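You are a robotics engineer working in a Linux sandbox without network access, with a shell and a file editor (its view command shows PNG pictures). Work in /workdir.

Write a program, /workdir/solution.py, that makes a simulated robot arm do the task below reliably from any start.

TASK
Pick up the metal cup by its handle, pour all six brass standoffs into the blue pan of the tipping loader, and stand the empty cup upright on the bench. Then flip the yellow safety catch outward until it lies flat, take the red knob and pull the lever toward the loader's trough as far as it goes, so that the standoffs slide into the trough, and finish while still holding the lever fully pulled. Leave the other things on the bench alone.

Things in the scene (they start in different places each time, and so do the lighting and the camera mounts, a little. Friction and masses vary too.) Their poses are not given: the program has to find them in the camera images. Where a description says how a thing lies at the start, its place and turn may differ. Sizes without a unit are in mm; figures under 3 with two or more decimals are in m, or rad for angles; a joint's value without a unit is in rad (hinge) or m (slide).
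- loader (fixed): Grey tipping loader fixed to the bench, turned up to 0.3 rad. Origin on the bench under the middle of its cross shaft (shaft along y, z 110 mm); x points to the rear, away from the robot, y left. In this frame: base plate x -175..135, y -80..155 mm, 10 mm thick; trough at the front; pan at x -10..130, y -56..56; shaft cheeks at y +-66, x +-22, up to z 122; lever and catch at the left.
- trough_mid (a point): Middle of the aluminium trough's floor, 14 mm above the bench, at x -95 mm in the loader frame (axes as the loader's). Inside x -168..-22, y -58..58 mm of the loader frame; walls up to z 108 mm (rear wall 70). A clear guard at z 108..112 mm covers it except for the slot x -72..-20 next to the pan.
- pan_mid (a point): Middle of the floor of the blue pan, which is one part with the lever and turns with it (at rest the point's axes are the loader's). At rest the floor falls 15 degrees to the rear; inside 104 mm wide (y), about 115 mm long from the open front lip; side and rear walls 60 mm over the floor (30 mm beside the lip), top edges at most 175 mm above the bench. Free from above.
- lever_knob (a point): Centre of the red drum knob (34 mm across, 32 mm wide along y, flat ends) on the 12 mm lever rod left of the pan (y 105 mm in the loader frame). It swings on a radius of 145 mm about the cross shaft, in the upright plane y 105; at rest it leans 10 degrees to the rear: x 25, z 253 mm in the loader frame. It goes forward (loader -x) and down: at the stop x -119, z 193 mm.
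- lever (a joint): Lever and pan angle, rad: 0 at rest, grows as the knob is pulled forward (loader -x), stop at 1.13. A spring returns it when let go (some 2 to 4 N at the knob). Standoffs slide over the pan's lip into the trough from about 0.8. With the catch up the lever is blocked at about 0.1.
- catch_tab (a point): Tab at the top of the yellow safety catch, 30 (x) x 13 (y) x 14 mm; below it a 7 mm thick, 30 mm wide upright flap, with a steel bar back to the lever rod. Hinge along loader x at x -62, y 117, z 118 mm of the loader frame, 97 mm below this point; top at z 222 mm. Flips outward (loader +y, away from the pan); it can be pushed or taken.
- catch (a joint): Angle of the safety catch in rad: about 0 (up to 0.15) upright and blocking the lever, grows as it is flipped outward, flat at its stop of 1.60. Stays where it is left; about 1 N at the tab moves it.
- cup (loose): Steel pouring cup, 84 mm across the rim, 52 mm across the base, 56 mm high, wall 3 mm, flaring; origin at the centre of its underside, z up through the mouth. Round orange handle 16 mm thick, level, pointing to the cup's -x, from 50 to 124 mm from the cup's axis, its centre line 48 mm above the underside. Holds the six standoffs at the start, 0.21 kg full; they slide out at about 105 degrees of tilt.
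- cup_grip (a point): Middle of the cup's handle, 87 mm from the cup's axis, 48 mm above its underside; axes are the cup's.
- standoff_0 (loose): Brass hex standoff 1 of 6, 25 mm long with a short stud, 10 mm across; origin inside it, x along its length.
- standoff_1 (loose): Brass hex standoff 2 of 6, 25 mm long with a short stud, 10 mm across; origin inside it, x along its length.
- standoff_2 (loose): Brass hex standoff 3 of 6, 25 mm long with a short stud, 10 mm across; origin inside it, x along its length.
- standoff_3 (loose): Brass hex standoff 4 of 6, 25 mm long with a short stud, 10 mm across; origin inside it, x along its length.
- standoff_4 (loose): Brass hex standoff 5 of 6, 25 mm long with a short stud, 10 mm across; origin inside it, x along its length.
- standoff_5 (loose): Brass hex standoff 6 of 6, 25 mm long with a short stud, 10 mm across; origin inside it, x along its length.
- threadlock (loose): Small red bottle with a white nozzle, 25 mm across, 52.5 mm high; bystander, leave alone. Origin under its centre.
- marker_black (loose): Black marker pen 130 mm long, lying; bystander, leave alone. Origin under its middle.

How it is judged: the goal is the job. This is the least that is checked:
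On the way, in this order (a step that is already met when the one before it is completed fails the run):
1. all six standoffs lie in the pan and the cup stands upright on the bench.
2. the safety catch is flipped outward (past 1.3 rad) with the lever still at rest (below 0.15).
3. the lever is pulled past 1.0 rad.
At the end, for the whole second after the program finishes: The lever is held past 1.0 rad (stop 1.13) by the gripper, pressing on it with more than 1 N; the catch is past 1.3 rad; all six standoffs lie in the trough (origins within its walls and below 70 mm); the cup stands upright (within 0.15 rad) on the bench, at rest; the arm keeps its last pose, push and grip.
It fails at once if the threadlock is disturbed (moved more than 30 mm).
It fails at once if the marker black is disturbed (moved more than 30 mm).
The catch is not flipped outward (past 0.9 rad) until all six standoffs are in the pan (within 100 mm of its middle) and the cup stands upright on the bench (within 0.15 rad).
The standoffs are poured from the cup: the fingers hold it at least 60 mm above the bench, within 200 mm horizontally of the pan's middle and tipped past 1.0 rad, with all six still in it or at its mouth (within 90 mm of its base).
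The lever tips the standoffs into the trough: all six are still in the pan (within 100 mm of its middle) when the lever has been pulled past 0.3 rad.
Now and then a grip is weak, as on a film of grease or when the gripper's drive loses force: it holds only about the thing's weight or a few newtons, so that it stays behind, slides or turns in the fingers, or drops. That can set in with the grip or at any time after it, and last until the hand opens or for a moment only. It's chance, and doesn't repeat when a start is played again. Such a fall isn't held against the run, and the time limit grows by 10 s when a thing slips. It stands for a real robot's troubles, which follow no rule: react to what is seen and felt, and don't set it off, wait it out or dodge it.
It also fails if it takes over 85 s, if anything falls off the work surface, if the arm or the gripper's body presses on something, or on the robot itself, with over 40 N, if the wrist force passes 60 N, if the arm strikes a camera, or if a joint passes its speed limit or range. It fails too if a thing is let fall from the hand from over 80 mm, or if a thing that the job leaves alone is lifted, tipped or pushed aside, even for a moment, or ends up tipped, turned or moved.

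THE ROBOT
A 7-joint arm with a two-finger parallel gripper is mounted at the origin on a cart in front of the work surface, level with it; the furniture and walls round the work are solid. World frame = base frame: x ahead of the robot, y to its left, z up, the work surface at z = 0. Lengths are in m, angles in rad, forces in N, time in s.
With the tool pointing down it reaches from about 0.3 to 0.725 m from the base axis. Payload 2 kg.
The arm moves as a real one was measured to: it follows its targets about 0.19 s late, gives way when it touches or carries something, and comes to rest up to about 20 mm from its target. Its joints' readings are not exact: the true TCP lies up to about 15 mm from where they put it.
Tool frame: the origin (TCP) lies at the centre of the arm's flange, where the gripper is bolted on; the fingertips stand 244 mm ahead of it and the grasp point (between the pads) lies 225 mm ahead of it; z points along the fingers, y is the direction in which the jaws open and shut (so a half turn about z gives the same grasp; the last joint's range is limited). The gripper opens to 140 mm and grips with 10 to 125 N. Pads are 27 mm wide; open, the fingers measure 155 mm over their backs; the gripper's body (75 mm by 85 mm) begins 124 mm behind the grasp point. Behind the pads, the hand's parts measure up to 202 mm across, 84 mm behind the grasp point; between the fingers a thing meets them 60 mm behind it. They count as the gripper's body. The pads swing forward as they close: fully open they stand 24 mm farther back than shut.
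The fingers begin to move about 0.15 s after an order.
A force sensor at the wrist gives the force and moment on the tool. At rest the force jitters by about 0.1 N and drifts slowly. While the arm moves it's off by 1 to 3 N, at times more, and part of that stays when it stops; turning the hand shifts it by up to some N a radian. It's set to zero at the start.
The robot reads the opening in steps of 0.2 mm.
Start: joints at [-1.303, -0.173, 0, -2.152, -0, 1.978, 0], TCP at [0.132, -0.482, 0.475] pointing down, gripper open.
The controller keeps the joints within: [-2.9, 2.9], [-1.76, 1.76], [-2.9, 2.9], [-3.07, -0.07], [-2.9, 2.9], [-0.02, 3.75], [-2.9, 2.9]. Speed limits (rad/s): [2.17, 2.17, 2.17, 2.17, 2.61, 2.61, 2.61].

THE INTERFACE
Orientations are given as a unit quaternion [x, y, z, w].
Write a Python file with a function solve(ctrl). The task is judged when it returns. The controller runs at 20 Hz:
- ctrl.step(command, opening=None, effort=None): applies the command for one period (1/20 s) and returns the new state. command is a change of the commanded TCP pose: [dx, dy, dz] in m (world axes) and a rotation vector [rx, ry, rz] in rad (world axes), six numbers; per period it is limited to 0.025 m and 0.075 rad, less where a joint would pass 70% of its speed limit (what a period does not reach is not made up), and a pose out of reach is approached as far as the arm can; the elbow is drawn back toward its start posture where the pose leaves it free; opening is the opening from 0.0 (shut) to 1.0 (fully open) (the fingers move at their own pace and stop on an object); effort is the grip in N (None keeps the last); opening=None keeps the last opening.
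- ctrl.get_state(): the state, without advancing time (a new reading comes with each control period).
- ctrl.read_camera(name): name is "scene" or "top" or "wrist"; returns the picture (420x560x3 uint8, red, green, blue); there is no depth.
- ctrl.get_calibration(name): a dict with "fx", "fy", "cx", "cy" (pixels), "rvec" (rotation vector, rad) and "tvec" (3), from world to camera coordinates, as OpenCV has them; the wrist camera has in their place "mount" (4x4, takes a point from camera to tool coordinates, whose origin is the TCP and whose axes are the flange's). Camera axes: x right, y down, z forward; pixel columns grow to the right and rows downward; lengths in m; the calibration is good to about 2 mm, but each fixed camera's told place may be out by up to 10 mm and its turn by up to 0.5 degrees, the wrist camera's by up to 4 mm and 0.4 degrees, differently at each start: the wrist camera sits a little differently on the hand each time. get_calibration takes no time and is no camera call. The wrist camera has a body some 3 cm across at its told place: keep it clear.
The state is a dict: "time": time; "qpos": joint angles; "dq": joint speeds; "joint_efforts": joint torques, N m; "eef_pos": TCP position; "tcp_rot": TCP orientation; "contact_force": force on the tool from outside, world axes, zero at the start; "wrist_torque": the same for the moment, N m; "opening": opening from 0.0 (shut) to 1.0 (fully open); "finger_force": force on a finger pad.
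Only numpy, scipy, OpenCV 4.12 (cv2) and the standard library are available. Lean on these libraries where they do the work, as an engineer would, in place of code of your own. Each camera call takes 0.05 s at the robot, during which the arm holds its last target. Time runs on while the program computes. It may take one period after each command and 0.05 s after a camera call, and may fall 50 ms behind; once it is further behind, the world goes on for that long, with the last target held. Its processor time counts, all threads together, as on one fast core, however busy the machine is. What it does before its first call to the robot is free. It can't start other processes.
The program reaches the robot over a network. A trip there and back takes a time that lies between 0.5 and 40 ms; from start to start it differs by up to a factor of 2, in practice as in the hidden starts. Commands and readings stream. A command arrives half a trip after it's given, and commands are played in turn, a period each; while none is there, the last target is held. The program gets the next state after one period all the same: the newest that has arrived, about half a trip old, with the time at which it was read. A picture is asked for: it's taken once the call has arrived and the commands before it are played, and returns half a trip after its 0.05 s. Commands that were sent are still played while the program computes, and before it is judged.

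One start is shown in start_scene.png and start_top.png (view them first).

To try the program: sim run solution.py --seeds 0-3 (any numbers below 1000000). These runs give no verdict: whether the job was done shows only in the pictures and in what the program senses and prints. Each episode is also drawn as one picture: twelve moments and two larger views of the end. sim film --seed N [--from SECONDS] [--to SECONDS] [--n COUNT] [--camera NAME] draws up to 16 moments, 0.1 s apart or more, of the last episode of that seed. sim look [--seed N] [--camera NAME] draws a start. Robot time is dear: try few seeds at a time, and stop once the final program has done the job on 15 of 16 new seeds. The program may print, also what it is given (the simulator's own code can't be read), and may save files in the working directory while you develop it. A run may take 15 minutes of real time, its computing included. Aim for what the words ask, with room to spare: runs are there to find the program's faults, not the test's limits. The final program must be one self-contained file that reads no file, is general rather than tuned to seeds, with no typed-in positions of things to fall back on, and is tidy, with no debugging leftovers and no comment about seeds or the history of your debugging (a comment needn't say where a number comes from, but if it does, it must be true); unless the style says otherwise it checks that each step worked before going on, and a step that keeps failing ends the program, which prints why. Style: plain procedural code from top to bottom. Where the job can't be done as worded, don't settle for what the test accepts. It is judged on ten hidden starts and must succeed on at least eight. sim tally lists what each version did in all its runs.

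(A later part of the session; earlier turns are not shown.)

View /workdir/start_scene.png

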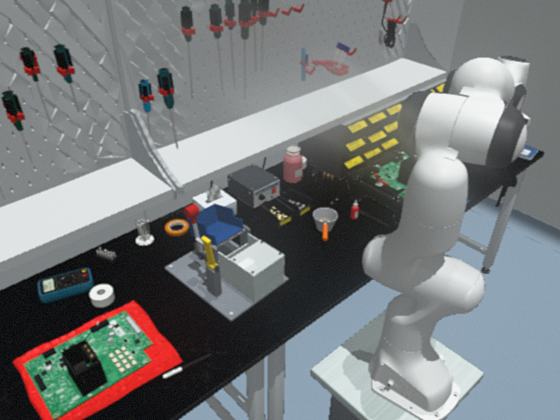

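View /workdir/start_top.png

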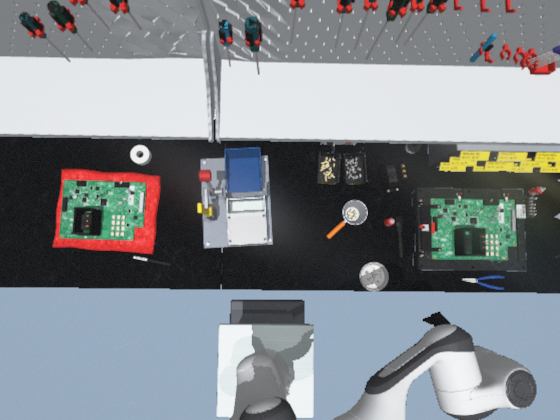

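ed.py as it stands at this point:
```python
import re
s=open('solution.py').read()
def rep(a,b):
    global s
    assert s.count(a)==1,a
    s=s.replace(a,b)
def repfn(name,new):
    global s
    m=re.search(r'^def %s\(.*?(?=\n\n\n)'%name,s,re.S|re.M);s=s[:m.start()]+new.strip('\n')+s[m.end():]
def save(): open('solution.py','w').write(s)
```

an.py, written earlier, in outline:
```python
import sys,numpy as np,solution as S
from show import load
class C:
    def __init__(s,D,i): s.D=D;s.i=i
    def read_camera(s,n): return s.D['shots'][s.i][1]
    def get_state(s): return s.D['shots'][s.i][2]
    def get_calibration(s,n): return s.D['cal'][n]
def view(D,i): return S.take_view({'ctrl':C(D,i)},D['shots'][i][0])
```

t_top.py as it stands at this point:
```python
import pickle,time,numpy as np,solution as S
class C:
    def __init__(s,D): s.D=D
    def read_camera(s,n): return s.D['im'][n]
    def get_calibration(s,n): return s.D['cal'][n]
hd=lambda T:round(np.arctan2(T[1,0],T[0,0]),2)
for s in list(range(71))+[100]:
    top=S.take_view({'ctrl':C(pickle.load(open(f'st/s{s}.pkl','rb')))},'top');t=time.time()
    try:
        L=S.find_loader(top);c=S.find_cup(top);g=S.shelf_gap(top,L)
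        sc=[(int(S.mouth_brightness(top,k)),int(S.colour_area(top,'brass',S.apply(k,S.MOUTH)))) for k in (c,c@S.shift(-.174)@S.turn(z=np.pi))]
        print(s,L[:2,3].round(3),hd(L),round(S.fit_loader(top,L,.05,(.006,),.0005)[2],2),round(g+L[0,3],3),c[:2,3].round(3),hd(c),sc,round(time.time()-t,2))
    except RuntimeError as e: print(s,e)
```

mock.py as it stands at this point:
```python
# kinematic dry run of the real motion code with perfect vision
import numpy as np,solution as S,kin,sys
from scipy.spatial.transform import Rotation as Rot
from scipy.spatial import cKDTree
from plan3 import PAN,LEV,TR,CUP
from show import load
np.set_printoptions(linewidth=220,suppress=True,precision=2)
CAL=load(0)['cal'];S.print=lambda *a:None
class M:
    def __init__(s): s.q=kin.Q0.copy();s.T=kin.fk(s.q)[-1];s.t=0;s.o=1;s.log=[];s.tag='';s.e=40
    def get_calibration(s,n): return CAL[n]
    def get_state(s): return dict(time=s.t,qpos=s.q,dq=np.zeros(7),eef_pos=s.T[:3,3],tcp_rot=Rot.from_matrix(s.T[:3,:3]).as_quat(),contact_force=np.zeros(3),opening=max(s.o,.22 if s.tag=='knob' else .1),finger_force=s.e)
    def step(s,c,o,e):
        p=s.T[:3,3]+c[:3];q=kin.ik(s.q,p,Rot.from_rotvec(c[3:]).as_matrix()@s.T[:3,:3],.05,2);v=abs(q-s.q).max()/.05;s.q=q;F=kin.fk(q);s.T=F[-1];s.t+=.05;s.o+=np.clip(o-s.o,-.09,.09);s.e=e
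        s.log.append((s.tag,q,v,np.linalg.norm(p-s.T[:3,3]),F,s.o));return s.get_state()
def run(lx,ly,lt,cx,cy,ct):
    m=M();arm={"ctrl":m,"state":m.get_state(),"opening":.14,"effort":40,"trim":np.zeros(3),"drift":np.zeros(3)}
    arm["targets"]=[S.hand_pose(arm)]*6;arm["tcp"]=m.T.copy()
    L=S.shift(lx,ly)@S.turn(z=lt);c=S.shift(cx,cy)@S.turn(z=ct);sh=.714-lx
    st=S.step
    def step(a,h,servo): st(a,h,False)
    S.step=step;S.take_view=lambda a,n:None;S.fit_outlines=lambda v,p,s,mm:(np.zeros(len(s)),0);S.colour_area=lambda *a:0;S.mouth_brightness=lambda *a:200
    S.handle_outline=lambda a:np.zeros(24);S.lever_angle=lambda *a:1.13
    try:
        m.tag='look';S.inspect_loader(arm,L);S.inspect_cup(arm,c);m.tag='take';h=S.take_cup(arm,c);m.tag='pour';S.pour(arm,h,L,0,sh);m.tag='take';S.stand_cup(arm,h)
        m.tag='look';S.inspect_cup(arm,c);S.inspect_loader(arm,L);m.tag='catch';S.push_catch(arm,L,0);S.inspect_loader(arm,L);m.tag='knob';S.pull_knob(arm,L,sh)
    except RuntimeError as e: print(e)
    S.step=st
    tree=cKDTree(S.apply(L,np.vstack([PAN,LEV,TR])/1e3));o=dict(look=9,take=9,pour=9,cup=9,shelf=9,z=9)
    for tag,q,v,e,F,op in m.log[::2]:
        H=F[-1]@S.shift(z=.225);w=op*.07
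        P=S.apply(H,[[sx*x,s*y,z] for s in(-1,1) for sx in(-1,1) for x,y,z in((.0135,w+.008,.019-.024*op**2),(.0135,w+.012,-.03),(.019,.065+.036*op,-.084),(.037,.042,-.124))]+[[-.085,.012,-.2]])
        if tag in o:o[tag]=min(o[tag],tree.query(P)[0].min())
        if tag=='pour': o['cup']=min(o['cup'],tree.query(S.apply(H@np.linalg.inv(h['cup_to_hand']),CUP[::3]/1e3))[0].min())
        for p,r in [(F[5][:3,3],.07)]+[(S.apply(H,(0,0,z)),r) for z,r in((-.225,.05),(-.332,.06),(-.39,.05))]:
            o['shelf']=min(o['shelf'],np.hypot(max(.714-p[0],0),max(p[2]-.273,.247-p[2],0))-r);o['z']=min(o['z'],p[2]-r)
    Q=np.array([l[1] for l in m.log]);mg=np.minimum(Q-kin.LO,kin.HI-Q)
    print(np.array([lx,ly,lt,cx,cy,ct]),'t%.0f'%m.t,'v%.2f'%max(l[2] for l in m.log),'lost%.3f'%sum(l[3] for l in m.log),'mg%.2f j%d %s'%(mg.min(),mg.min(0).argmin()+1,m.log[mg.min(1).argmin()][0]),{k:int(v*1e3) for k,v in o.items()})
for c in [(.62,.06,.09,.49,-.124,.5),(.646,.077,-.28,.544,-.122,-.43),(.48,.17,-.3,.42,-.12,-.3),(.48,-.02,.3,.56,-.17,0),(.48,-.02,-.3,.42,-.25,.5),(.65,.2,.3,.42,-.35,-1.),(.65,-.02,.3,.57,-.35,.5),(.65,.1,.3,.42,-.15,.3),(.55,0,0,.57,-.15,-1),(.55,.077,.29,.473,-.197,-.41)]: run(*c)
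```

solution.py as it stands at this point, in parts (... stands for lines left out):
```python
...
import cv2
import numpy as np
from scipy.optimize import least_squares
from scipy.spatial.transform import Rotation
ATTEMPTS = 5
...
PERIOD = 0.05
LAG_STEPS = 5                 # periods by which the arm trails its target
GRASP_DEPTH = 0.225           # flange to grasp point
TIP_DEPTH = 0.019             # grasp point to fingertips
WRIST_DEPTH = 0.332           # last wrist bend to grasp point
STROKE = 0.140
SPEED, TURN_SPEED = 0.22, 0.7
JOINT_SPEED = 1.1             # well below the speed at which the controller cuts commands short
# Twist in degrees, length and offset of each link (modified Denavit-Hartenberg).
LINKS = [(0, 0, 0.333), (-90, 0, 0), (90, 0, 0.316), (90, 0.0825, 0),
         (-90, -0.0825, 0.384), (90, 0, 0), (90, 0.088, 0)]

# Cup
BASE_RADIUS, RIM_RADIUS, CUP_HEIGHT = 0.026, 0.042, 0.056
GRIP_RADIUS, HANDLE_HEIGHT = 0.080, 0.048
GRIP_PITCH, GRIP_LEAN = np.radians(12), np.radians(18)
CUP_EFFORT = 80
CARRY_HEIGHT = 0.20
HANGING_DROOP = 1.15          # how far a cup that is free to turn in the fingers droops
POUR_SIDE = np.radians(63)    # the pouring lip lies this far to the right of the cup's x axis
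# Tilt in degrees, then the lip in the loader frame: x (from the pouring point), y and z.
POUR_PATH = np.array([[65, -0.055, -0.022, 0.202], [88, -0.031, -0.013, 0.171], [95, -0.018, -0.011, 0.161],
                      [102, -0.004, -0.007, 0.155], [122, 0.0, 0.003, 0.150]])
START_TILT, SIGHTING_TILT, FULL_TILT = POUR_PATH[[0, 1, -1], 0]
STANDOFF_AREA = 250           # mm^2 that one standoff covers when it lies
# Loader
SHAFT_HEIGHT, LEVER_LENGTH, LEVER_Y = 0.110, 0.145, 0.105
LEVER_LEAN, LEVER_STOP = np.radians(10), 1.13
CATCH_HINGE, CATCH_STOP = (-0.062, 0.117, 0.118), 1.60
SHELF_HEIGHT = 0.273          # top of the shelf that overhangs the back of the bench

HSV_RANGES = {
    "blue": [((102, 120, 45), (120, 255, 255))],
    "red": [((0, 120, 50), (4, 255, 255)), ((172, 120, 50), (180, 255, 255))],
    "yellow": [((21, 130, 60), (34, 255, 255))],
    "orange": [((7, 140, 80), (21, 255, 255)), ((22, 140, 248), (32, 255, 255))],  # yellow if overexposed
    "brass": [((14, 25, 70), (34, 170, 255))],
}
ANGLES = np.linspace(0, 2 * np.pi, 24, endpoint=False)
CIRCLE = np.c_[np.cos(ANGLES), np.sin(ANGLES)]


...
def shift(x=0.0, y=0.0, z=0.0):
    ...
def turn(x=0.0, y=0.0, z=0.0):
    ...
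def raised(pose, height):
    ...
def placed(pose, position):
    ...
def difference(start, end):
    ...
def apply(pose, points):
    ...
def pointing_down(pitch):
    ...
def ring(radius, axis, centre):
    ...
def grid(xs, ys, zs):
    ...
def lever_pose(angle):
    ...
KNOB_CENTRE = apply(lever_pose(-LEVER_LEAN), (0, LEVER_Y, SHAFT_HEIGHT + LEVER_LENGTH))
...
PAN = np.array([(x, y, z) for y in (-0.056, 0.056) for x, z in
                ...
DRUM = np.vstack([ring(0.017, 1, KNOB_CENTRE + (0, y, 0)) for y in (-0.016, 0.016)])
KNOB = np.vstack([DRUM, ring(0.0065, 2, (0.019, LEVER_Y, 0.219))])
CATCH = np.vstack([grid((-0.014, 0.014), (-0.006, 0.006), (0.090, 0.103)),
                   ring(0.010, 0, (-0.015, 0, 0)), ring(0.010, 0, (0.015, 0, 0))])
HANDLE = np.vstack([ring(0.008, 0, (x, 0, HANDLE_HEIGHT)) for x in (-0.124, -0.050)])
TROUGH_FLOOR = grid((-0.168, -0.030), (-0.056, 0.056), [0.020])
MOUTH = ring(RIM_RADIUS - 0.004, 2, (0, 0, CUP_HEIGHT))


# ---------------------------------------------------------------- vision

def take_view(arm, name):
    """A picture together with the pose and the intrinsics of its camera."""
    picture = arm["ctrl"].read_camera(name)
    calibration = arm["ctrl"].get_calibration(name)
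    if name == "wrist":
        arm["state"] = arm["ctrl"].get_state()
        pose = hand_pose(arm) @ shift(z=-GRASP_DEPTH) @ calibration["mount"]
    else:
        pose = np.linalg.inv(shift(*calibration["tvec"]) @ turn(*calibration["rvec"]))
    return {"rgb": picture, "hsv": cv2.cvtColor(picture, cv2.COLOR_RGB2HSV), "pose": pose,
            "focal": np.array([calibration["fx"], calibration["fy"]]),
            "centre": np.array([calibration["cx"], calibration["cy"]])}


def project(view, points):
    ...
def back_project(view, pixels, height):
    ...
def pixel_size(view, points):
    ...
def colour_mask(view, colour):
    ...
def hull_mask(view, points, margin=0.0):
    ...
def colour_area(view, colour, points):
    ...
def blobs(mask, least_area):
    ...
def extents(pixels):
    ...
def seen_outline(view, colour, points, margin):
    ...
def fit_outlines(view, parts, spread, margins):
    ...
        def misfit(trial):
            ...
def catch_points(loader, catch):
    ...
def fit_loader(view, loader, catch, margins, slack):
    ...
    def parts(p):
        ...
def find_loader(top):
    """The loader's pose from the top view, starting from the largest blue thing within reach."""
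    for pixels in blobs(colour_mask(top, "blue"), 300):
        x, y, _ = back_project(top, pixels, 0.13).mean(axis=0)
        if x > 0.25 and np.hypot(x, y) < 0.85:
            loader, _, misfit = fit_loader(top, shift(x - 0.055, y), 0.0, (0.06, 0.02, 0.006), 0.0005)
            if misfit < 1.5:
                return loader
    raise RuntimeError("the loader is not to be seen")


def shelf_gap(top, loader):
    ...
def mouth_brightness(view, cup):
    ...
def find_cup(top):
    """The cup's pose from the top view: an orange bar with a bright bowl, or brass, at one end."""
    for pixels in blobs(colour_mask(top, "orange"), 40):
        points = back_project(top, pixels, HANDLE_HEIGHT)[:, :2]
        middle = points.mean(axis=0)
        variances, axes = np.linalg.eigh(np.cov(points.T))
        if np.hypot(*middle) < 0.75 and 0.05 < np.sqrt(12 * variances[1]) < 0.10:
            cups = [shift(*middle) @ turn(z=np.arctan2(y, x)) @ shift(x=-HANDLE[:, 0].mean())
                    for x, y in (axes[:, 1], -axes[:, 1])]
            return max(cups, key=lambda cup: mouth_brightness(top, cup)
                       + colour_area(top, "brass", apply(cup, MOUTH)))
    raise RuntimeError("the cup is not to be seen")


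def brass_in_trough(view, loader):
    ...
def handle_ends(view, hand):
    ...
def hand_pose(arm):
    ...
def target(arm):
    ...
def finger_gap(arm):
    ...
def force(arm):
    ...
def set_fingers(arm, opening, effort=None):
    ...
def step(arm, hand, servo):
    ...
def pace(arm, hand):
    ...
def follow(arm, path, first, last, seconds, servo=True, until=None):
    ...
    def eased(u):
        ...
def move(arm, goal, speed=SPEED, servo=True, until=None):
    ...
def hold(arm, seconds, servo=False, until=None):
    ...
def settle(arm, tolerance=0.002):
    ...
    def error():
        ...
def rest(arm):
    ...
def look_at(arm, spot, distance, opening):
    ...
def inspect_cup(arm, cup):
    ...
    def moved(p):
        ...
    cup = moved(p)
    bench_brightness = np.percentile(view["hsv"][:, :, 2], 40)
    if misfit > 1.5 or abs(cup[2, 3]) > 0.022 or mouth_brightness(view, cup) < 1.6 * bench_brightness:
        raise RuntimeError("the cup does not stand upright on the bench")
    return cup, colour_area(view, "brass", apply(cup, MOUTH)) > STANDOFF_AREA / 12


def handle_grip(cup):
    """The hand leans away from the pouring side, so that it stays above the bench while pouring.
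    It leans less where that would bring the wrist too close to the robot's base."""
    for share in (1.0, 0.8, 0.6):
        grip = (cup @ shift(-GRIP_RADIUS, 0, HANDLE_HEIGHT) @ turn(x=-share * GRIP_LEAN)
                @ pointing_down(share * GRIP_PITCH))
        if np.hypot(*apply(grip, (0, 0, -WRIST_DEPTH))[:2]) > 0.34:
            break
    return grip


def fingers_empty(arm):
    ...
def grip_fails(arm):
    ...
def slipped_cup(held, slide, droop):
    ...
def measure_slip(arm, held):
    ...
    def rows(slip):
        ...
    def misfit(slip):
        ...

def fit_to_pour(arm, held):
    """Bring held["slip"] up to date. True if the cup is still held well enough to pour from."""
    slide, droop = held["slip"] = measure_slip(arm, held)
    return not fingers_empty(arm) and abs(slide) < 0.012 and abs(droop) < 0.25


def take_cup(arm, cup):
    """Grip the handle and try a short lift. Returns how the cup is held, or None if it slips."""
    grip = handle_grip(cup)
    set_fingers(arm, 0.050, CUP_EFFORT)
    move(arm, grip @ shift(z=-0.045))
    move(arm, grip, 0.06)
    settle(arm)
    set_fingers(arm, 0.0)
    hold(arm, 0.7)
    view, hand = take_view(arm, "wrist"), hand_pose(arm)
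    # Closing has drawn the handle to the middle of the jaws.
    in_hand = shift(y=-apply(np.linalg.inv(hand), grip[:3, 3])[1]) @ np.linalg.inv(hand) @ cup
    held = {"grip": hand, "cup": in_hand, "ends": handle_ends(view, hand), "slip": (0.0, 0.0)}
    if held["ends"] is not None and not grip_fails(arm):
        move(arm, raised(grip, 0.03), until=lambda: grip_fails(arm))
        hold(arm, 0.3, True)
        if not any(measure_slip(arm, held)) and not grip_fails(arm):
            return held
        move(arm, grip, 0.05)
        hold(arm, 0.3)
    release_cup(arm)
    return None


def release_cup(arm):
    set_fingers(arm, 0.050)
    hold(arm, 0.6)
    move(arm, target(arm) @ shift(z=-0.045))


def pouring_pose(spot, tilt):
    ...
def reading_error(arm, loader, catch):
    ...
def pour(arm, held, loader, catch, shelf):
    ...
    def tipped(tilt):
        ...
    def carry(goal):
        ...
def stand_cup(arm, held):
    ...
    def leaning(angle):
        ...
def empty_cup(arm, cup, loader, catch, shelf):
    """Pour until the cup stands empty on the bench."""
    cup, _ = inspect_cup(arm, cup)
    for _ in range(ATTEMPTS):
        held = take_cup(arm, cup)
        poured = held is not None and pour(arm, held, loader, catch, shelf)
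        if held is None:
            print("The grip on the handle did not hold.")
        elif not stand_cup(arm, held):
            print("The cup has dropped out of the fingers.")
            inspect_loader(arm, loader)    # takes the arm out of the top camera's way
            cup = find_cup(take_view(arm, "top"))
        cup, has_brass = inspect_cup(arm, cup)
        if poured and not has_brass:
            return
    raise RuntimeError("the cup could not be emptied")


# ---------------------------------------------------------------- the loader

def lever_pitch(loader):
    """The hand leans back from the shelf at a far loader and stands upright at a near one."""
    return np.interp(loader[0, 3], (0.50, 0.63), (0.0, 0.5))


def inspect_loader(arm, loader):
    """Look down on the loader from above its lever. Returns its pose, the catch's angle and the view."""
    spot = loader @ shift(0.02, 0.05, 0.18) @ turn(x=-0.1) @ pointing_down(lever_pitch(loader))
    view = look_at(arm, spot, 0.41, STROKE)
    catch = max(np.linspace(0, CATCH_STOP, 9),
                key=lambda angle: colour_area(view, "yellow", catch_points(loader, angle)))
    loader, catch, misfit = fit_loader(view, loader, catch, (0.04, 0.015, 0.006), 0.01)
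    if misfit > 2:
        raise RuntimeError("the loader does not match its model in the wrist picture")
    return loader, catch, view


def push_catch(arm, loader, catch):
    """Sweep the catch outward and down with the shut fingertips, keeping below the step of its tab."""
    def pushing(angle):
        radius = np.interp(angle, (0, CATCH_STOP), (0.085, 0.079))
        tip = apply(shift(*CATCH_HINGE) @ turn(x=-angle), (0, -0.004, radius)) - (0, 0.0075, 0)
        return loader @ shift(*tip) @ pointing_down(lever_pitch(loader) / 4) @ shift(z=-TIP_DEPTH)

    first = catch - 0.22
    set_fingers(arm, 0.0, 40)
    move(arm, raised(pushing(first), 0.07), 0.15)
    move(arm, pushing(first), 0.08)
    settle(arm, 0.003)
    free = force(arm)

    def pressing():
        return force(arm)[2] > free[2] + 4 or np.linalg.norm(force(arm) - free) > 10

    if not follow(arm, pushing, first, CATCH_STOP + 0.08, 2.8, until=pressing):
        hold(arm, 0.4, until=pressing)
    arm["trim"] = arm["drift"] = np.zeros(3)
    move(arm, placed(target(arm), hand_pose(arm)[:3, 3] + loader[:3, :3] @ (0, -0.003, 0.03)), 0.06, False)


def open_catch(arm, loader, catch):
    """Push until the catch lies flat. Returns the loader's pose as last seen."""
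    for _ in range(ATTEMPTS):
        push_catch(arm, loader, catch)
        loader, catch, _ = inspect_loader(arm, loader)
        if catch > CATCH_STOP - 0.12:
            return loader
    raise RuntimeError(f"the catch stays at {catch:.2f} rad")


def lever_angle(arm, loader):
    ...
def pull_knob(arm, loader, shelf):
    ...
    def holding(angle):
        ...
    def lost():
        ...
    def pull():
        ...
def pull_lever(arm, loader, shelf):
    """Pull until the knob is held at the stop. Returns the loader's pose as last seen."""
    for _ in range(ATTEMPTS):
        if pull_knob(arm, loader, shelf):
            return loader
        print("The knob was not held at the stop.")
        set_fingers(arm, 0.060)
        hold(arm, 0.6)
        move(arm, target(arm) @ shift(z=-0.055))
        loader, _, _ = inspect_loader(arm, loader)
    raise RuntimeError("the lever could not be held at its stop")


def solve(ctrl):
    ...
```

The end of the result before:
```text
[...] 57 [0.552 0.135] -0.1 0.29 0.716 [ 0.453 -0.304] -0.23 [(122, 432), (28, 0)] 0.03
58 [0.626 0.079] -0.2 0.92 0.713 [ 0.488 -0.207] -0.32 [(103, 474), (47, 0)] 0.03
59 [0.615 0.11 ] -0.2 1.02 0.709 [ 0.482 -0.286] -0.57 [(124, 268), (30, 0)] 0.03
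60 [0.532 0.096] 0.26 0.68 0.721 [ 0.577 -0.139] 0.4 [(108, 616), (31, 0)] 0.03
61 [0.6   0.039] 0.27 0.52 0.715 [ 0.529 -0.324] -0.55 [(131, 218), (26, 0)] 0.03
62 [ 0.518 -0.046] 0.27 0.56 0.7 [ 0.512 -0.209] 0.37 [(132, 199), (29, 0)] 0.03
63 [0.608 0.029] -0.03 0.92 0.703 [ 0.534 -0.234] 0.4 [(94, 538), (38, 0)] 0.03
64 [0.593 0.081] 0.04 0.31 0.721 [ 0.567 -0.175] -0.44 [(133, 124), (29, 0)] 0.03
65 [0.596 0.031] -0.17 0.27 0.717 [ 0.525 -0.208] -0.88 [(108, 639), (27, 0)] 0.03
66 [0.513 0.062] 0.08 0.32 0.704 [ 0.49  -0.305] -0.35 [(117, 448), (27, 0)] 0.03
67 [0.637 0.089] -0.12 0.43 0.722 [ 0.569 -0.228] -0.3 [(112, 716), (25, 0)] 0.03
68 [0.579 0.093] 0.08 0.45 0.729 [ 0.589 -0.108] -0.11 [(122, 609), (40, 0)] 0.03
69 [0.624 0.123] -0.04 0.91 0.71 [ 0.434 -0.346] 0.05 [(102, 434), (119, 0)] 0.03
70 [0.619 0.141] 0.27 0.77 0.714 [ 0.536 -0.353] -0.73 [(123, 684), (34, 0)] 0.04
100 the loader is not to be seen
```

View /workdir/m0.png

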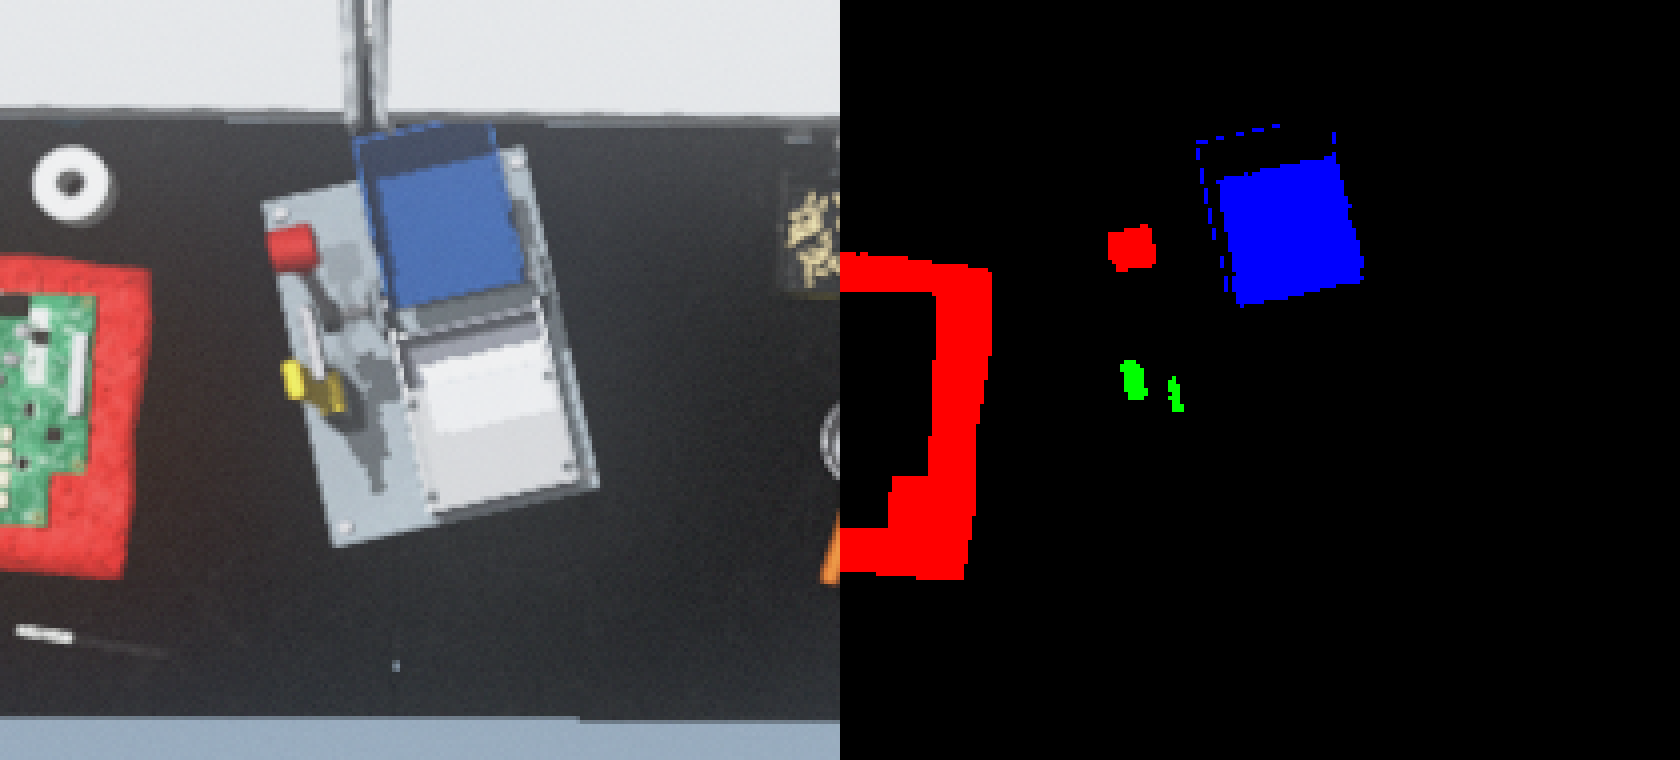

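```bash
cd /workdir; cp solution_dev.py solution.py; python3 - <<'E'
from ed import *
rep('''    return {"rgb": picture, "hsv": cv2.cvtColor(picture, cv2.COLOR_RGB2HSV), "pose": pose,''',
'''    return {"rgb": picture, "hsv": cv2.cvtColor(without_glare(picture), cv2.COLOR_RGB2HSV), "pose": pose,''')
rep('''def take_view(''','''def without_glare(picture):
    """Take away the veil of stray light: the amount by which the darkest things nearby are too bright."""
    darkest = cv2.resize(np.minimum.reduce(cv2.split(picture)), None, fx=0.25, fy=0.25,
                         interpolation=cv2.INTER_AREA)
    veil = cv2.blur(cv2.erode(darkest, np.ones((31, 31), np.uint8)), (15, 15))
    veil = cv2.resize(np.clip(veil, 20, 70) - 20, picture.shape[1::-1])
    veil = cv2.merge([veil] * 3)
    return cv2.divide(cv2.subtract(picture, veil), 255 - veil, scale=255)


def take_view(''')
save()
E
cp solution.py try_glare.py; python3 t_top.py > a.txt; cp solution_dev.py solution.py
sed -i 's/((102, 120, 45)/((102, 85, 45)/; s/((21, 130, 60)/((21, 95, 60)/; s/((0, 120, 50)/((0, 95, 50)/; s/((172, 120, 50)/((172, 95, 50)/' solution.py; python3 t_top.py > b.txt
python3 - <<'E'
import re,numpy as np
for f in('a.txt','b.txt'):
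    R={}
    for l in open(f):
        v=[float(x) for x in re.findall(r'-?\d+\.?\d*',l)]
        if len(v)<5: print(f,l.strip())
        else: R[int(v[0])]=v
    m=np.array([v[4] for v in R.values()]);print(f,'misfit',np.percentile(m,[50,90,100]),'shelf',np.percentile([v[5] for v in R.values()],[0,50,100]),'brass min',min(v[10] for v in R.values()),[R.get(k,[0]*9)[1:6] for k in(42,54,100,59)])
E
python3 - <<'E'
import pickle,cv2,numpy as np,try_glare as G
r=[]
for s in(42,54,100,59):
    im=pickle.load(open(f'st/s{s}.pkl','rb'))['im']['top'];r.append(np.vstack([im[110:300,140:420,::-1],G.without_glare(im)[110:300,140:420,::-1]]))
cv2.imwrite('m0.png',cv2.resize(np.hstack(r),None,fx=1.6,fy=1.6))
E
```

View /workdir/m0.png

```text
a.txt misfit [0.36  0.588 1.12 ] shelf [0.699  0.7135 0.729 ] brass min 33.0 [[0.619, 0.169, 0.12, 0.56, 0.717], [0.612, 0.065, 0.05, 0.45, 0.722], [0.608, 0.085, 0.21, 0.87, 0.709], [0.614, 0.112, -0.21, 1.12, 0.709]]
b.txt misfit [0.315 0.489 0.82 ] shelf [0.698 0.713 0.729] brass min 33.0 [[0.621, 0.169, 0.14, 0.33, 0.716], [0.612, 0.065, 0.05, 0.4, 0.722], [0.608, 0.085, 0.2, 0.82, 0.709], [0.616, 0.111, -0.2, 0.45, 0.71]]
```

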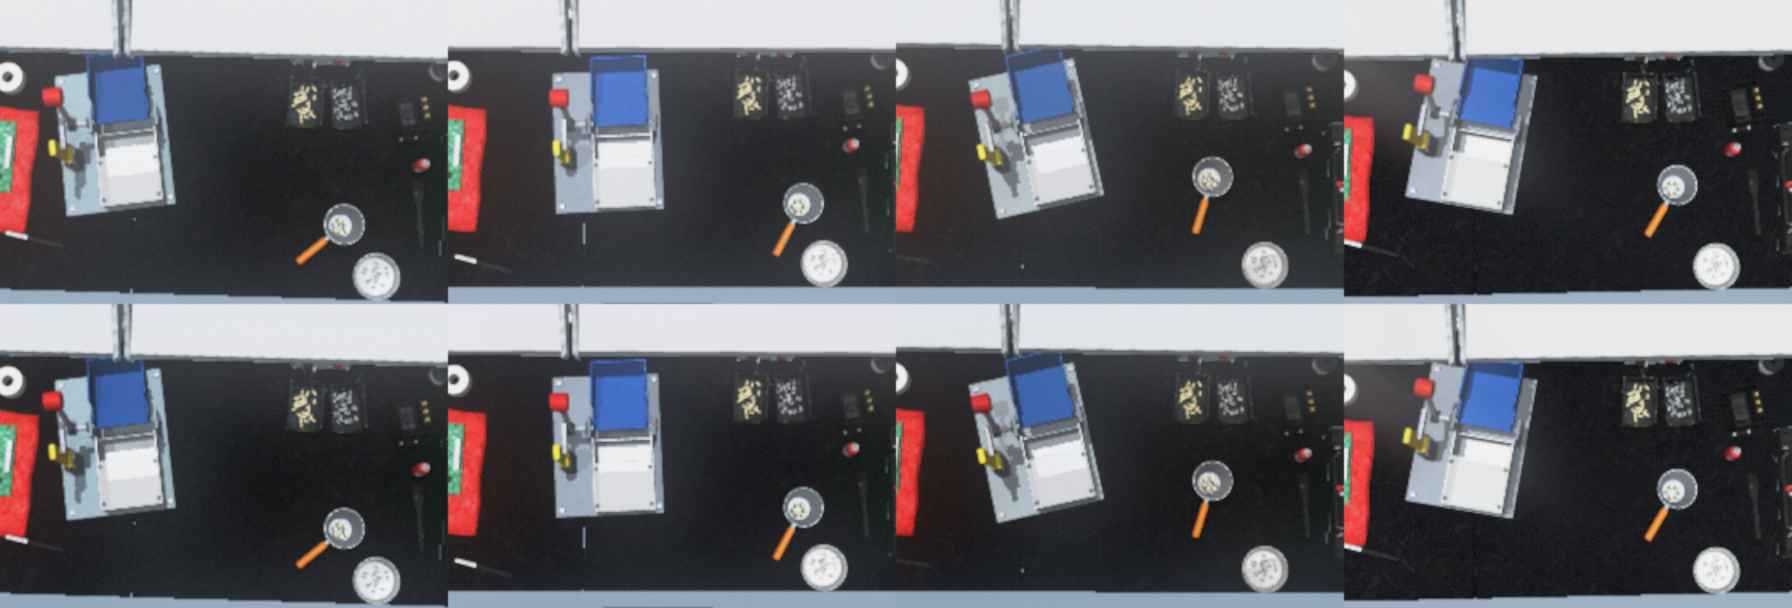

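```bash
cd /workdir; python3 - <<'E'
from ed import *
rep('((7, 140, 80), (21, 255, 255)), ((22, 140, 248)','((7, 120, 80), (21, 255, 255)), ((22, 140, 248)')
rep('''            if misfit < 1.5:
                return loader''','''            if misfit < 3:
                return loader''')
rep('+ colour_area(top, "brass"','+ 4 * colour_area(top, "brass"')
save()
E
cp solution.py solution_dev.py; grep -v '# DEV' solution_dev.py > solution.py
cat > stress.py <<'E'
from an import *
import pickle,cv2
def hazy(v,h):
    v=dict(v);v['rgb']=(v['rgb']*(1-h/255)+h).astype(np.uint8);v['hsv']=cv2.cvtColor(v['rgb'],cv2.COLOR_RGB2HSV);return v
class C2:
    def __init__(s,D): s.D=D
    def read_camera(s,n): return s.D['im'][n]
    def get_calibration(s,n): return s.D['cal'][n]
cases=[]
for s in list(range(71))+[100]:
    top=S.take_view({'ctrl':C2(pickle.load(open(f'st/s{s}.pkl','rb')))},'top');L=S.find_loader(top);c=S.find_cup(top);g=S.shelf_gap(top,L)
    cases.append((s,L[0,3],L[1,3],np.arctan2(L[1,0],L[0,0]),c[0,3],c[1,3],np.arctan2(c[1,0],c[0,0])))
    try:
        t=hazy(top,25);L2=S.find_loader(t);c2=S.find_cup(t);e=[abs(L2-L)[:2,3].max()*1e3,abs(c2-c)[:2,3].max()*1e3,abs(S.shelf_gap(t,L2)-g)*1e3]
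        if max(e)>6: print('top',s,np.array(e))
    except RuntimeError as e: print('top',s,e)
np.save('cases.npy',cases)
for k in(5,7,9,10,11,12,13,14,18,19):
    D=load(k);L0=S.find_loader(view(D,0));o=[]
    for i,(n,im,s) in enumerate(D['shots']):
        if n=='wrist' and s['opening']>.95:
            for h in(0,50):
                v=hazy(view(D,i),h);ca=max(np.linspace(0,1.6,9),key=lambda a:S.colour_area(v,'yellow',S.catch_points(L0,a)))
                L,ca,m=S.fit_loader(v,L0,ca,(.04,.015,.006),.01);o.append('%s %.2f %.1f %d|'%((L[:3,3]*1e3).round().astype(int),ca,m,S.colour_area(v,'brass',S.apply(L,S.PAN))))
            L0=L
    E=[tuple(S.handle_ends(hazy(view(D,i),h),hand(s)).astype(int).tolist()) for i,(n,im,s) in enumerate(D['shots']) if n=='wrist' and .07<s['opening']<.1 for h in (0,40)]
    print(k,*o[:6]);print('    ',sorted(set(E)))
E
python3 stress.py
python3 - <<'E'
s=open('mock.py').read()
s=s.replace("S.handle_outline=lambda a:np.zeros(24)","S.handle_ends=lambda *a:np.zeros(2)").replace("S.take_view=lambda a,n:None","S.take_view=lambda a,n:{'hsv':np.zeros((2,2,3))}").replace("np.linalg.inv(h['cup_to_hand'])","h['cup']")
s=s[:s.index('for c in [(.62')]+"for c in np.load('cases.npy'): print(int(c[0]),end=' ');run(*c[1:])\n"
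open('mock.py','w').write(s)
E
python3 mock.py > mock.txt; python3 - <<'E'
import re
for l in open('mock.txt'):
    d=eval(l[l.index('{'):]);mg=float(re.search(r'mg([\d.]+)',l)[1])
    if mg<.14 or min(d['look'],d['take'])<30 or d['pour']<25 or d['cup']<11 or d['z']<75 or d['shelf']<45 or 'lost0.000' not in l: print(l.strip())
E
```

```text
top 42 [16.6  1.2 17. ]
5 [651  67  11] 0.10 0.6 0| [652  67  10] 0.10 0.8 0| [651  67  12] 0.10 0.7 1197| [653  67  11] 0.10 0.8 1170| [652  67  11] 1.58 0.6 1202| [653  67  11] 1.59 0.7 1177|
     [(178, 331), (178, 332), (179, 332), (179, 333), (180, 332)]
7 [626  62  15] 0.05 0.4 0| [626  62  14] 0.05 0.6 0| [625  61  16] 0.05 0.4 1044| [626  61  15] 0.05 0.5 1029| [628  62  14] 1.59 0.5 1046| [628  62  14] 1.60 0.5 1024|
     [(187, 338), (187, 339), (187, 340), (188, 339), (188, 340), (189, 337), (189, 338), (190, 338)]
9 [656 122   9] 0.12 0.4 0| [658 122   8] 0.12 0.4 0| [657 122   9] 0.12 0.4 1131| [657 122   8] 0.12 0.5 1107| [658 121   8] 1.61 0.4 1121| [659 121   8] 1.61 0.4 1103|
     [(192, 340), (192, 341), (193, 340)]
10 [560  78  13] 0.04 0.5 0| [561  78  13] 0.03 0.5 0| [561  78  13] 0.04 0.5 1239| [561  78  13] 0.04 0.4 1212| [562  78  12] 1.61 0.5 1224| [562  78  12] 1.61 0.5 1212|
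     [(188, 341)]
11 [488 161  12] 0.06 1.0 0| [489 162  10] 2.81 1.1 0| [489 161  12] 2.80 1.2 1295| [489 161  12] 2.79 1.1 1162| [489 162  11] 1.64 0.7 1301| [489 162  11] 1.65 0.7 1174|
     [(184, 336), (184, 337), (184, 338), (185, 337), (185, 338)]
12 [589  21   9] 0.03 0.4 0| [590  21   8] 0.03 0.4 0| [590  22   9] 0.04 0.5 996| [590  21   7] 0.04 0.5 929| [590  22   9] 1.60 0.3 1016| [591  22   8] 1.62 0.4 942|
     [(179, 327), (179, 330), (179, 331)]
13 [525  91   7] 0.05 0.6 0| [525  92   7] 0.05 0.6 0| [525  92   9] 0.06 0.6 1088| [526  93   8] 0.05 0.7 1075| [526  92   8] 1.59 0.5 1077| [526  92   7] 1.59 0.5 1066|
     [(176, 328), (176, 329), (177, 329)]
14 [521 -21  13] 0.10 0.6 0| [522 -21  11] 0.10 0.5 0| [522 -21  13] 0.10 0.5 1062| [522 -21  12] 0.10 0.6 1044| [522 -20  12] 1.62 0.5 1043| [523 -20  11] 1.61 0.5 1031|
     [(189, 341), (190, 341), (190, 342), (191, 342)]
18 [637  89  11] 0.03 0.4 0| [638  89  10] 0.03 0.6 0| [637  89  12] 0.03 0.4 954| [638  89  10] 0.03 0.7 932| [638  90  11] 1.60 0.4 952| [639  90  11] 1.61 0.6 935|
     [(189, 338), (190, 338), (190, 339), (191, 339)]
19 [656 122   9] 0.12 0.4 0| [658 122   8] 0.12 0.4 0| [657 122   9] 0.12 0.5 989| [658 122   8] 0.12 0.6 944| [658 121   8] 1.60 0.5 986| [659 121   8] 1.60 0.5 950|
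     [(192, 340), (192, 341), (193, 340), (193, 341)]
0 [ 0.55  0.08  0.3   0.47 -0.2  -0.41] t44 v1.17 lost0.000 mg0.19 j4 knob {'look': 33, 'take': 20, 'pour': 29, 'cup': 15, 'shelf': 131, 'z': 98}
5 [ 0.65  0.12 -0.06  0.48 -0.25  0.31] t46 v1.14 lost0.000 mg0.20 j4 take {'look': 108, 'take': 268, 'pour': 40, 'cup': 13, 'shelf': 44, 'z': 98}
9 [ 0.64  0.1   0.15  0.5  -0.22  0.18] t45 v1.12 lost0.000 mg0.23 j4 take {'look': 109, 'take': 166, 'pour': 32, 'cup': 13, 'shelf': 44, 'z': 98}
16 [ 0.59  0.15 -0.08  0.43 -0.25  0.13] t46 v1.13 lost0.000 mg0.21 j4 take {'look': 111, 'take': 278, 'pour': 27, 'cup': 13, 'shelf': 88, 'z': 42}
23 [ 0.62  0.06  0.1   0.49 -0.12  0.5 ] t44 v1.13 lost0.000 mg0.18 j4 take {'look': 83, 'take': 83, 'pour': 22, 'cup': 14, 'shelf': 56, 'z': 70}
24 [ 0.59  0.11 -0.18  0.45 -0.25 -0.05] t45 v1.12 lost0.000 mg0.21 j4 take {'look': 107, 'take': 226, 'pour': 41, 'cup': 13, 'shelf': 90, 'z': 70}
32 [ 0.55  0.14 -0.11  0.51 -0.1   0.23] t44 v1.12 lost0.000 mg0.21 j4 take {'look': 98, 'take': 108, 'pour': 36, 'cup': 13, 'shelf': 123, 'z': 70}
41 [ 0.61  0.17 -0.12  0.41 -0.3  -0.02] t48 v1.13 lost0.000 mg0.17 j4 take {'look': 114, 'take': 335, 'pour': 36, 'cup': 13, 'shelf': 68, 'z': 70}
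44 [ 0.53  0.12  0.29  0.59 -0.1  -0.33] t44 v1.15 lost0.000 mg0.27 j4 knob {'look': 27, 'take': 11, 'pour': 30, 'cup': 15, 'shelf': 149, 'z': 98}
46 [ 0.61 -0.04  0.08  0.49 -0.3   0.13] t44 v1.13 lost0.000 mg0.12 j4 knob {'look': 98, 'take': 96, 'pour': 31, 'cup': 13, 'shelf': 72, 'z': 98}
50 [ 0.6   0.04  0.24  0.44 -0.34 -0.1 ] t45 v1.22 lost0.000 mg0.12 j4 knob {'look': 118, 'take': 174, 'pour': 29, 'cup': 15, 'shelf': 82, 'z': 98}
56 [ 0.62  0.11 -0.13  0.45 -0.25  0.18] t46 v1.13 lost0.000 mg0.19 j4 take {'look': 110, 'take': 255, 'pour': 37, 'cup': 13, 'shelf': 56, 'z': 70}
61 [ 0.6   0.04  0.27  0.53 -0.32 -0.55] t44 v1.15 lost0.000 mg0.11 j4 knob {'look': 105, 'take': 103, 'pour': 31, 'cup': 15, 'shelf': 81, 'z': 98}
62 [ 0.52 -0.05  0.27  0.51 -0.21  0.37] t44 v1.13 lost0.000 mg0.18 j4 knob {'look': 33, 'take': 1, 'pour': 31, 'cup': 15, 'shelf': 163, 'z': 98}
65 [ 0.6   0.03 -0.16  0.52 -0.21 -0.88] t44 v1.12 lost0.000 mg0.35 j4 knob {'look': 30, 'take': 26, 'pour': 44, 'cup': 13, 'shelf': 85, 'z': 98}
67 [ 0.64  0.09 -0.12  0.57 -0.23 -0.3 ] t45 v1.16 lost0.000 mg0.45 j4 knob {'look': 105, 'take': 132, 'pour': 44, 'cup': 13, 'shelf': 44, 'z': 98}
68 [ 0.58  0.09  0.08  0.59 -0.11 -0.12] t44 v1.17 lost0.000 mg0.28 j4 knob {'look': 30, 'take': 13, 'pour': 30, 'cup': 13, 'shelf': 101, 'z': 98}
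```

```bash
cd /workdir; cp solution_dev.py solution.py; python3 - <<'E'
from ed import *
rep('GRIP_PITCH, GRIP_LEAN = np.radians(12), np.radians(18)\n','GRIP_LEANS = np.radians([(12, 18), (21, 9), (9, 14)])    # hand back and to the left, best first\nGRIP_OPENING = 0.044\n')
repfn('handle_grip','''
def handle_grip(cup, loader):
    """The hand leans away from the pouring side, so that the wrist stays above the bench while pouring.

    Takes the first lean that keeps the wrist off the robot's base and the knuckles off the loader.
    """
    for back, left in GRIP_LEANS:
        grip = cup @ shift(-GRIP_RADIUS, 0, HANDLE_HEIGHT) @ turn(x=-left) @ pointing_down(back)
        wrist = apply(grip, (0, 0, -WRIST_DEPTH))
        knuckle = apply(np.linalg.inv(loader) @ grip, (0, -0.078, -0.084))
        if np.hypot(*wrist[:2]) > 0.315 and knuckle[1] < -0.085:
            break
    return grip
''')
rep('def take_cup(arm, cup):','def take_cup(arm, cup, loader):')
rep('grip = handle_grip(cup)','grip = handle_grip(cup, loader)')
rep('take_cup(arm, cup)\n','take_cup(arm, cup, loader)\n')
rep('set_fingers(arm, 0.050, CUP_EFFORT)','set_fingers(arm, GRIP_OPENING, CUP_EFFORT)')
rep('set_fingers(arm, 0.050)','set_fingers(arm, GRIP_OPENING)')
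rep('def inspect_loader(arm, loader):','def inspect_loader(arm, loader, catch_pushed=False):')
rep('''    catch = max(np.linspace(0, CATCH_STOP, 9),
                key=lambda angle: colour_area(view, "yellow", catch_points(loader, angle)))
''','''
    def match(angle):
        expected = hull_mask(view, catch_points(loader, angle))
        return cv2.countNonZero(expected & colour_mask(view, "yellow")) ** 2 / cv2.countNonZero(expected)

    catch = max(np.linspace(0, CATCH_STOP, 9), key=match) if catch_pushed else 0.0
''')
rep('''        push_catch(arm, loader, catch)
        loader, catch, _ = inspect_loader(arm, loader)''','''        push_catch(arm, loader, catch)
        loader, catch, _ = inspect_loader(arm, loader, catch_pushed=True)''')
rep('loader, _, _ = inspect_loader(arm, loader)','loader, _, _ = inspect_loader(arm, loader, catch_pushed=True)')
save()
s=open('mock.py').read().replace('take_cup(arm,c)','take_cup(arm,c,L)');open('mock.py','w').write(s)
E
cp solution.py solution_dev.py; grep -v '# DEV' solution_dev.py > solution.py
cat > an6.py <<'E'
from an import *
import cv2
S.rest=S.move=lambda *a:None
for k in(0,1,2,3,4,5,7,9,10,11,12,13,14,18,19):
    D=load(k);L=S.find_loader(view(D,0));o=[];n=0
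    for i,(nm,im,s) in enumerate(D['shots']):
        if nm=='wrist' and s['opening']>.95:
            v=view(D,i);S.look_at=lambda *a:v;r=[]
            for pushed in ((False,),(False,True),(True,),(True,))[n]:
                L2,ca,_=S.inspect_loader(None,L,pushed);r.append(round(float(ca),2))
            L=L2;n+=1;o.append(r)
    print(k,o)
E
python3 an6.py; python3 mock.py > mock.txt; python3 - <<'E'
import re
for l in open('mock.txt'):
    d=eval(l[l.index('{'):]);mg=float(re.search(r'mg([\d.]+)',l)[1])
    if mg<.14 or min(d['look'],d['take'])<25 or d['pour']<25 or d['cup']<11 or d['z']<85 or d['shelf']<40 or 'lost0.000' not in l: print(l.strip())
E
```

```text
0 [ 0.55  0.08  0.3   0.47 -0.2  -0.41] t44 v1.17 lost0.000 mg0.19 j4 knob {'look': 34, 'take': 22, 'pour': 29, 'cup': 15, 'shelf': 131, 'z': 98}
16 [ 0.59  0.15 -0.08  0.43 -0.25  0.13] t47 v1.12 lost0.001 mg0.06 j4 take {'look': 111, 'take': 292, 'pour': 34, 'cup': 13, 'shelf': 145, 'z': 77}
23 [ 0.62  0.06  0.1   0.49 -0.12  0.5 ] t44 v1.14 lost0.000 mg0.10 j4 take {'look': 83, 'take': 83, 'pour': 30, 'cup': 14, 'shelf': 59, 'z': 98}
41 [ 0.61  0.17 -0.12  0.41 -0.3  -0.02] t48 v1.13 lost0.000 mg0.10 j4 take {'look': 114, 'take': 332, 'pour': 44, 'cup': 13, 'shelf': 70, 'z': 98}
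44 [ 0.53  0.12  0.29  0.59 -0.1  -0.33] t44 v1.15 lost0.000 mg0.27 j4 knob {'look': 28, 'take': 13, 'pour': 30, 'cup': 15, 'shelf': 149, 'z': 98}
46 [ 0.61 -0.04  0.08  0.49 -0.3   0.13] t44 v1.13 lost0.000 mg0.12 j4 knob {'look': 99, 'take': 97, 'pour': 31, 'cup': 13, 'shelf': 72, 'z': 98}
50 [ 0.6   0.04  0.24  0.44 -0.34 -0.1 ] t45 v1.22 lost0.000 mg0.12 j4 knob {'look': 118, 'take': 175, 'pour': 29, 'cup': 15, 'shelf': 82, 'z': 98}
56 [ 0.62  0.11 -0.13  0.45 -0.25  0.18] t46 v1.14 lost0.001 mg0.12 j4 take {'look': 110, 'take': 253, 'pour': 45, 'cup': 13, 'shelf': 58, 'z': 98}
61 [ 0.6   0.04  0.27  0.53 -0.32 -0.55] t44 v1.15 lost0.000 mg0.11 j4 knob {'look': 107, 'take': 104, 'pour': 31, 'cup': 15, 'shelf': 81, 'z': 98}
62 [ 0.52 -0.05  0.27  0.51 -0.21  0.37] t43 v1.13 lost0.000 mg0.18 j4 knob {'look': 34, 'take': 8, 'pour': 23, 'cup': 15, 'shelf': 158, 'z': 66}
68 [ 0.58  0.09  0.08  0.59 -0.11 -0.12] t44 v1.33 lost0.000 mg0.28 j4 knob {'look': 37, 'take': 26, 'pour': 32, 'cup': 13, 'shelf': 152, 'z': 76}
Traceback (most recent call last):
  File "/workdir/an6.py", line 10, in <module>
    L2,ca,_=S.inspect_loader(None,L,pushed);r.append(round(float(ca),2))
            ~~~~~~~~~~~~~~~~^^^^^^^^^^^^^^^
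  File "/workdir/solution.py", line 633, in inspect_loader
    raise RuntimeError("the loader does not match its model in the wrist picture")
RuntimeError: the loader does not match its model in the wrist picture
```

```bash
cd /workdir; cp solution_dev.py solution.py; python3 - <<'E'
from ed import *
repfn('handle_grip','''
def handle_grip(cup, loader):
    """The hand leans away from the pouring side, so that the wrist stays above the bench while pouring.

    Takes the lean that least crowds the wrist against the robot's base or the knuckles against the loader.
    """
    def crowding(grip):
        wrist = apply(grip, (0, 0, -WRIST_DEPTH))
        knuckle = apply(np.linalg.inv(loader) @ grip, (0, -0.078, -0.084))
        return max(0.325 - np.hypot(*wrist[:2]), knuckle[1] + 0.095, 0.0)

    handle = cup @ shift(-GRIP_RADIUS, 0, HANDLE_HEIGHT)
    return min((handle @ turn(x=-left) @ pointing_down(back) for back, left in GRIP_LEANS), key=crowding)
''')
save()
E
cp solution.py solution_dev.py; grep -v '# DEV' solution_dev.py > solution.py
python3 - <<'E'
s=open('an6.py').read().replace("                L2,ca,_=S.inspect_loader(None,L,pushed);r.append(round(float(ca),2))","                try: L2,ca,_=S.inspect_loader(None,L,pushed);r.append(round(float(ca),2))\n                except RuntimeError: r.append('X');L2=L")
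open('an6.py','w').write(s)
E
python3 an6.py; python3 mock.py > mock.txt; python3 - <<'E'
import re
for l in open('mock.txt'):
    d=eval(l[l.index('{'):]);mg=float(re.search(r'mg([\d.]+)',l)[1])
    if mg<.14 or min(d['look'],d['take'])<25 or d['pour']<25 or d['cup']<11 or d['z']<85 or d['shelf']<40 or 'lost0.000' not in l: print(l.strip())
E
```

```text
0 [ 0.55  0.08  0.3   0.47 -0.2  -0.41] t44 v1.17 lost0.000 mg0.19 j4 knob {'look': 34, 'take': 22, 'pour': 29, 'cup': 15, 'shelf': 131, 'z': 98}
16 [ 0.59  0.15 -0.08  0.43 -0.25  0.13] t46 v1.13 lost0.000 mg0.15 j4 take {'look': 111, 'take': 275, 'pour': 33, 'cup': 13, 'shelf': 89, 'z': 66}
23 [ 0.62  0.06  0.1   0.49 -0.12  0.5 ] t44 v1.14 lost0.000 mg0.10 j4 take {'look': 83, 'take': 83, 'pour': 30, 'cup': 14, 'shelf': 59, 'z': 98}
41 [ 0.61  0.17 -0.12  0.41 -0.3  -0.02] t48 v1.13 lost0.000 mg0.18 j4 take {'look': 114, 'take': 337, 'pour': 35, 'cup': 13, 'shelf': 66, 'z': 66}
44 [ 0.53  0.12  0.29  0.59 -0.1  -0.33] t44 v1.09 lost0.000 mg0.27 j4 knob {'look': 34, 'take': 20, 'pour': 22, 'cup': 15, 'shelf': 146, 'z': 66}
46 [ 0.61 -0.04  0.08  0.49 -0.3   0.13] t44 v1.13 lost0.000 mg0.12 j4 knob {'look': 99, 'take': 97, 'pour': 31, 'cup': 13, 'shelf': 72, 'z': 98}
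50 [ 0.6   0.04  0.24  0.44 -0.34 -0.1 ] t45 v1.22 lost0.000 mg0.12 j4 knob {'look': 118, 'take': 175, 'pour': 29, 'cup': 15, 'shelf': 82, 'z': 98}
56 [ 0.62  0.11 -0.13  0.45 -0.25  0.18] t46 v1.14 lost0.001 mg0.12 j4 take {'look': 110, 'take': 253, 'pour': 45, 'cup': 13, 'shelf': 58, 'z': 98}
61 [ 0.6   0.04  0.27  0.53 -0.32 -0.55] t44 v1.15 lost0.000 mg0.11 j4 knob {'look': 107, 'take': 104, 'pour': 31, 'cup': 15, 'shelf': 81, 'z': 98}
62 [ 0.52 -0.05  0.27  0.51 -0.21  0.37] t44 v1.22 lost0.000 mg0.18 j4 knob {'look': 45, 'take': 16, 'pour': 25, 'cup': 15, 'shelf': 214, 'z': 76}
68 [ 0.58  0.09  0.08  0.59 -0.11 -0.12] t44 v1.33 lost0.000 mg0.28 j4 knob {'look': 37, 'take': 26, 'pour': 32, 'cup': 13, 'shelf': 152, 'z': 76}
Traceback (most recent call last):
  File "/workdir/an6.py", line 10, in <module>
    try: L2,ca,_=S.inspect_loader(None,L,pushed);r.append(round(float(ca),2))
                 ~~~~~~~~~~~~~~~~^^^^^^^^^^^^^^^
  File "/workdir/solution.py", line 630, in inspect_loader
    catch = max(np.linspace(0, CATCH_STOP, 9), key=match) if catch_pushed else 0.0
            ~~~^^^^^^^^^^^^^^^^^^^^^^^^^^^^^^^^^^^^^^^^^^
  File "/workdir/solution.py", line 628, in match
    return cv2.countNonZero(expected & colour_mask(view, "yellow")) ** 2 / cv2.countNonZero(expected)
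           ~~~~~~~~~~~~~~~~~~~~~~~~~~~~~~~~~~~~~~~~~~~~~~~~~~~~~~~~~~~~~~^~~~~~~~~~~~~~~~~~~~~~~~~~~~
ZeroDivisionError: division by zero
```

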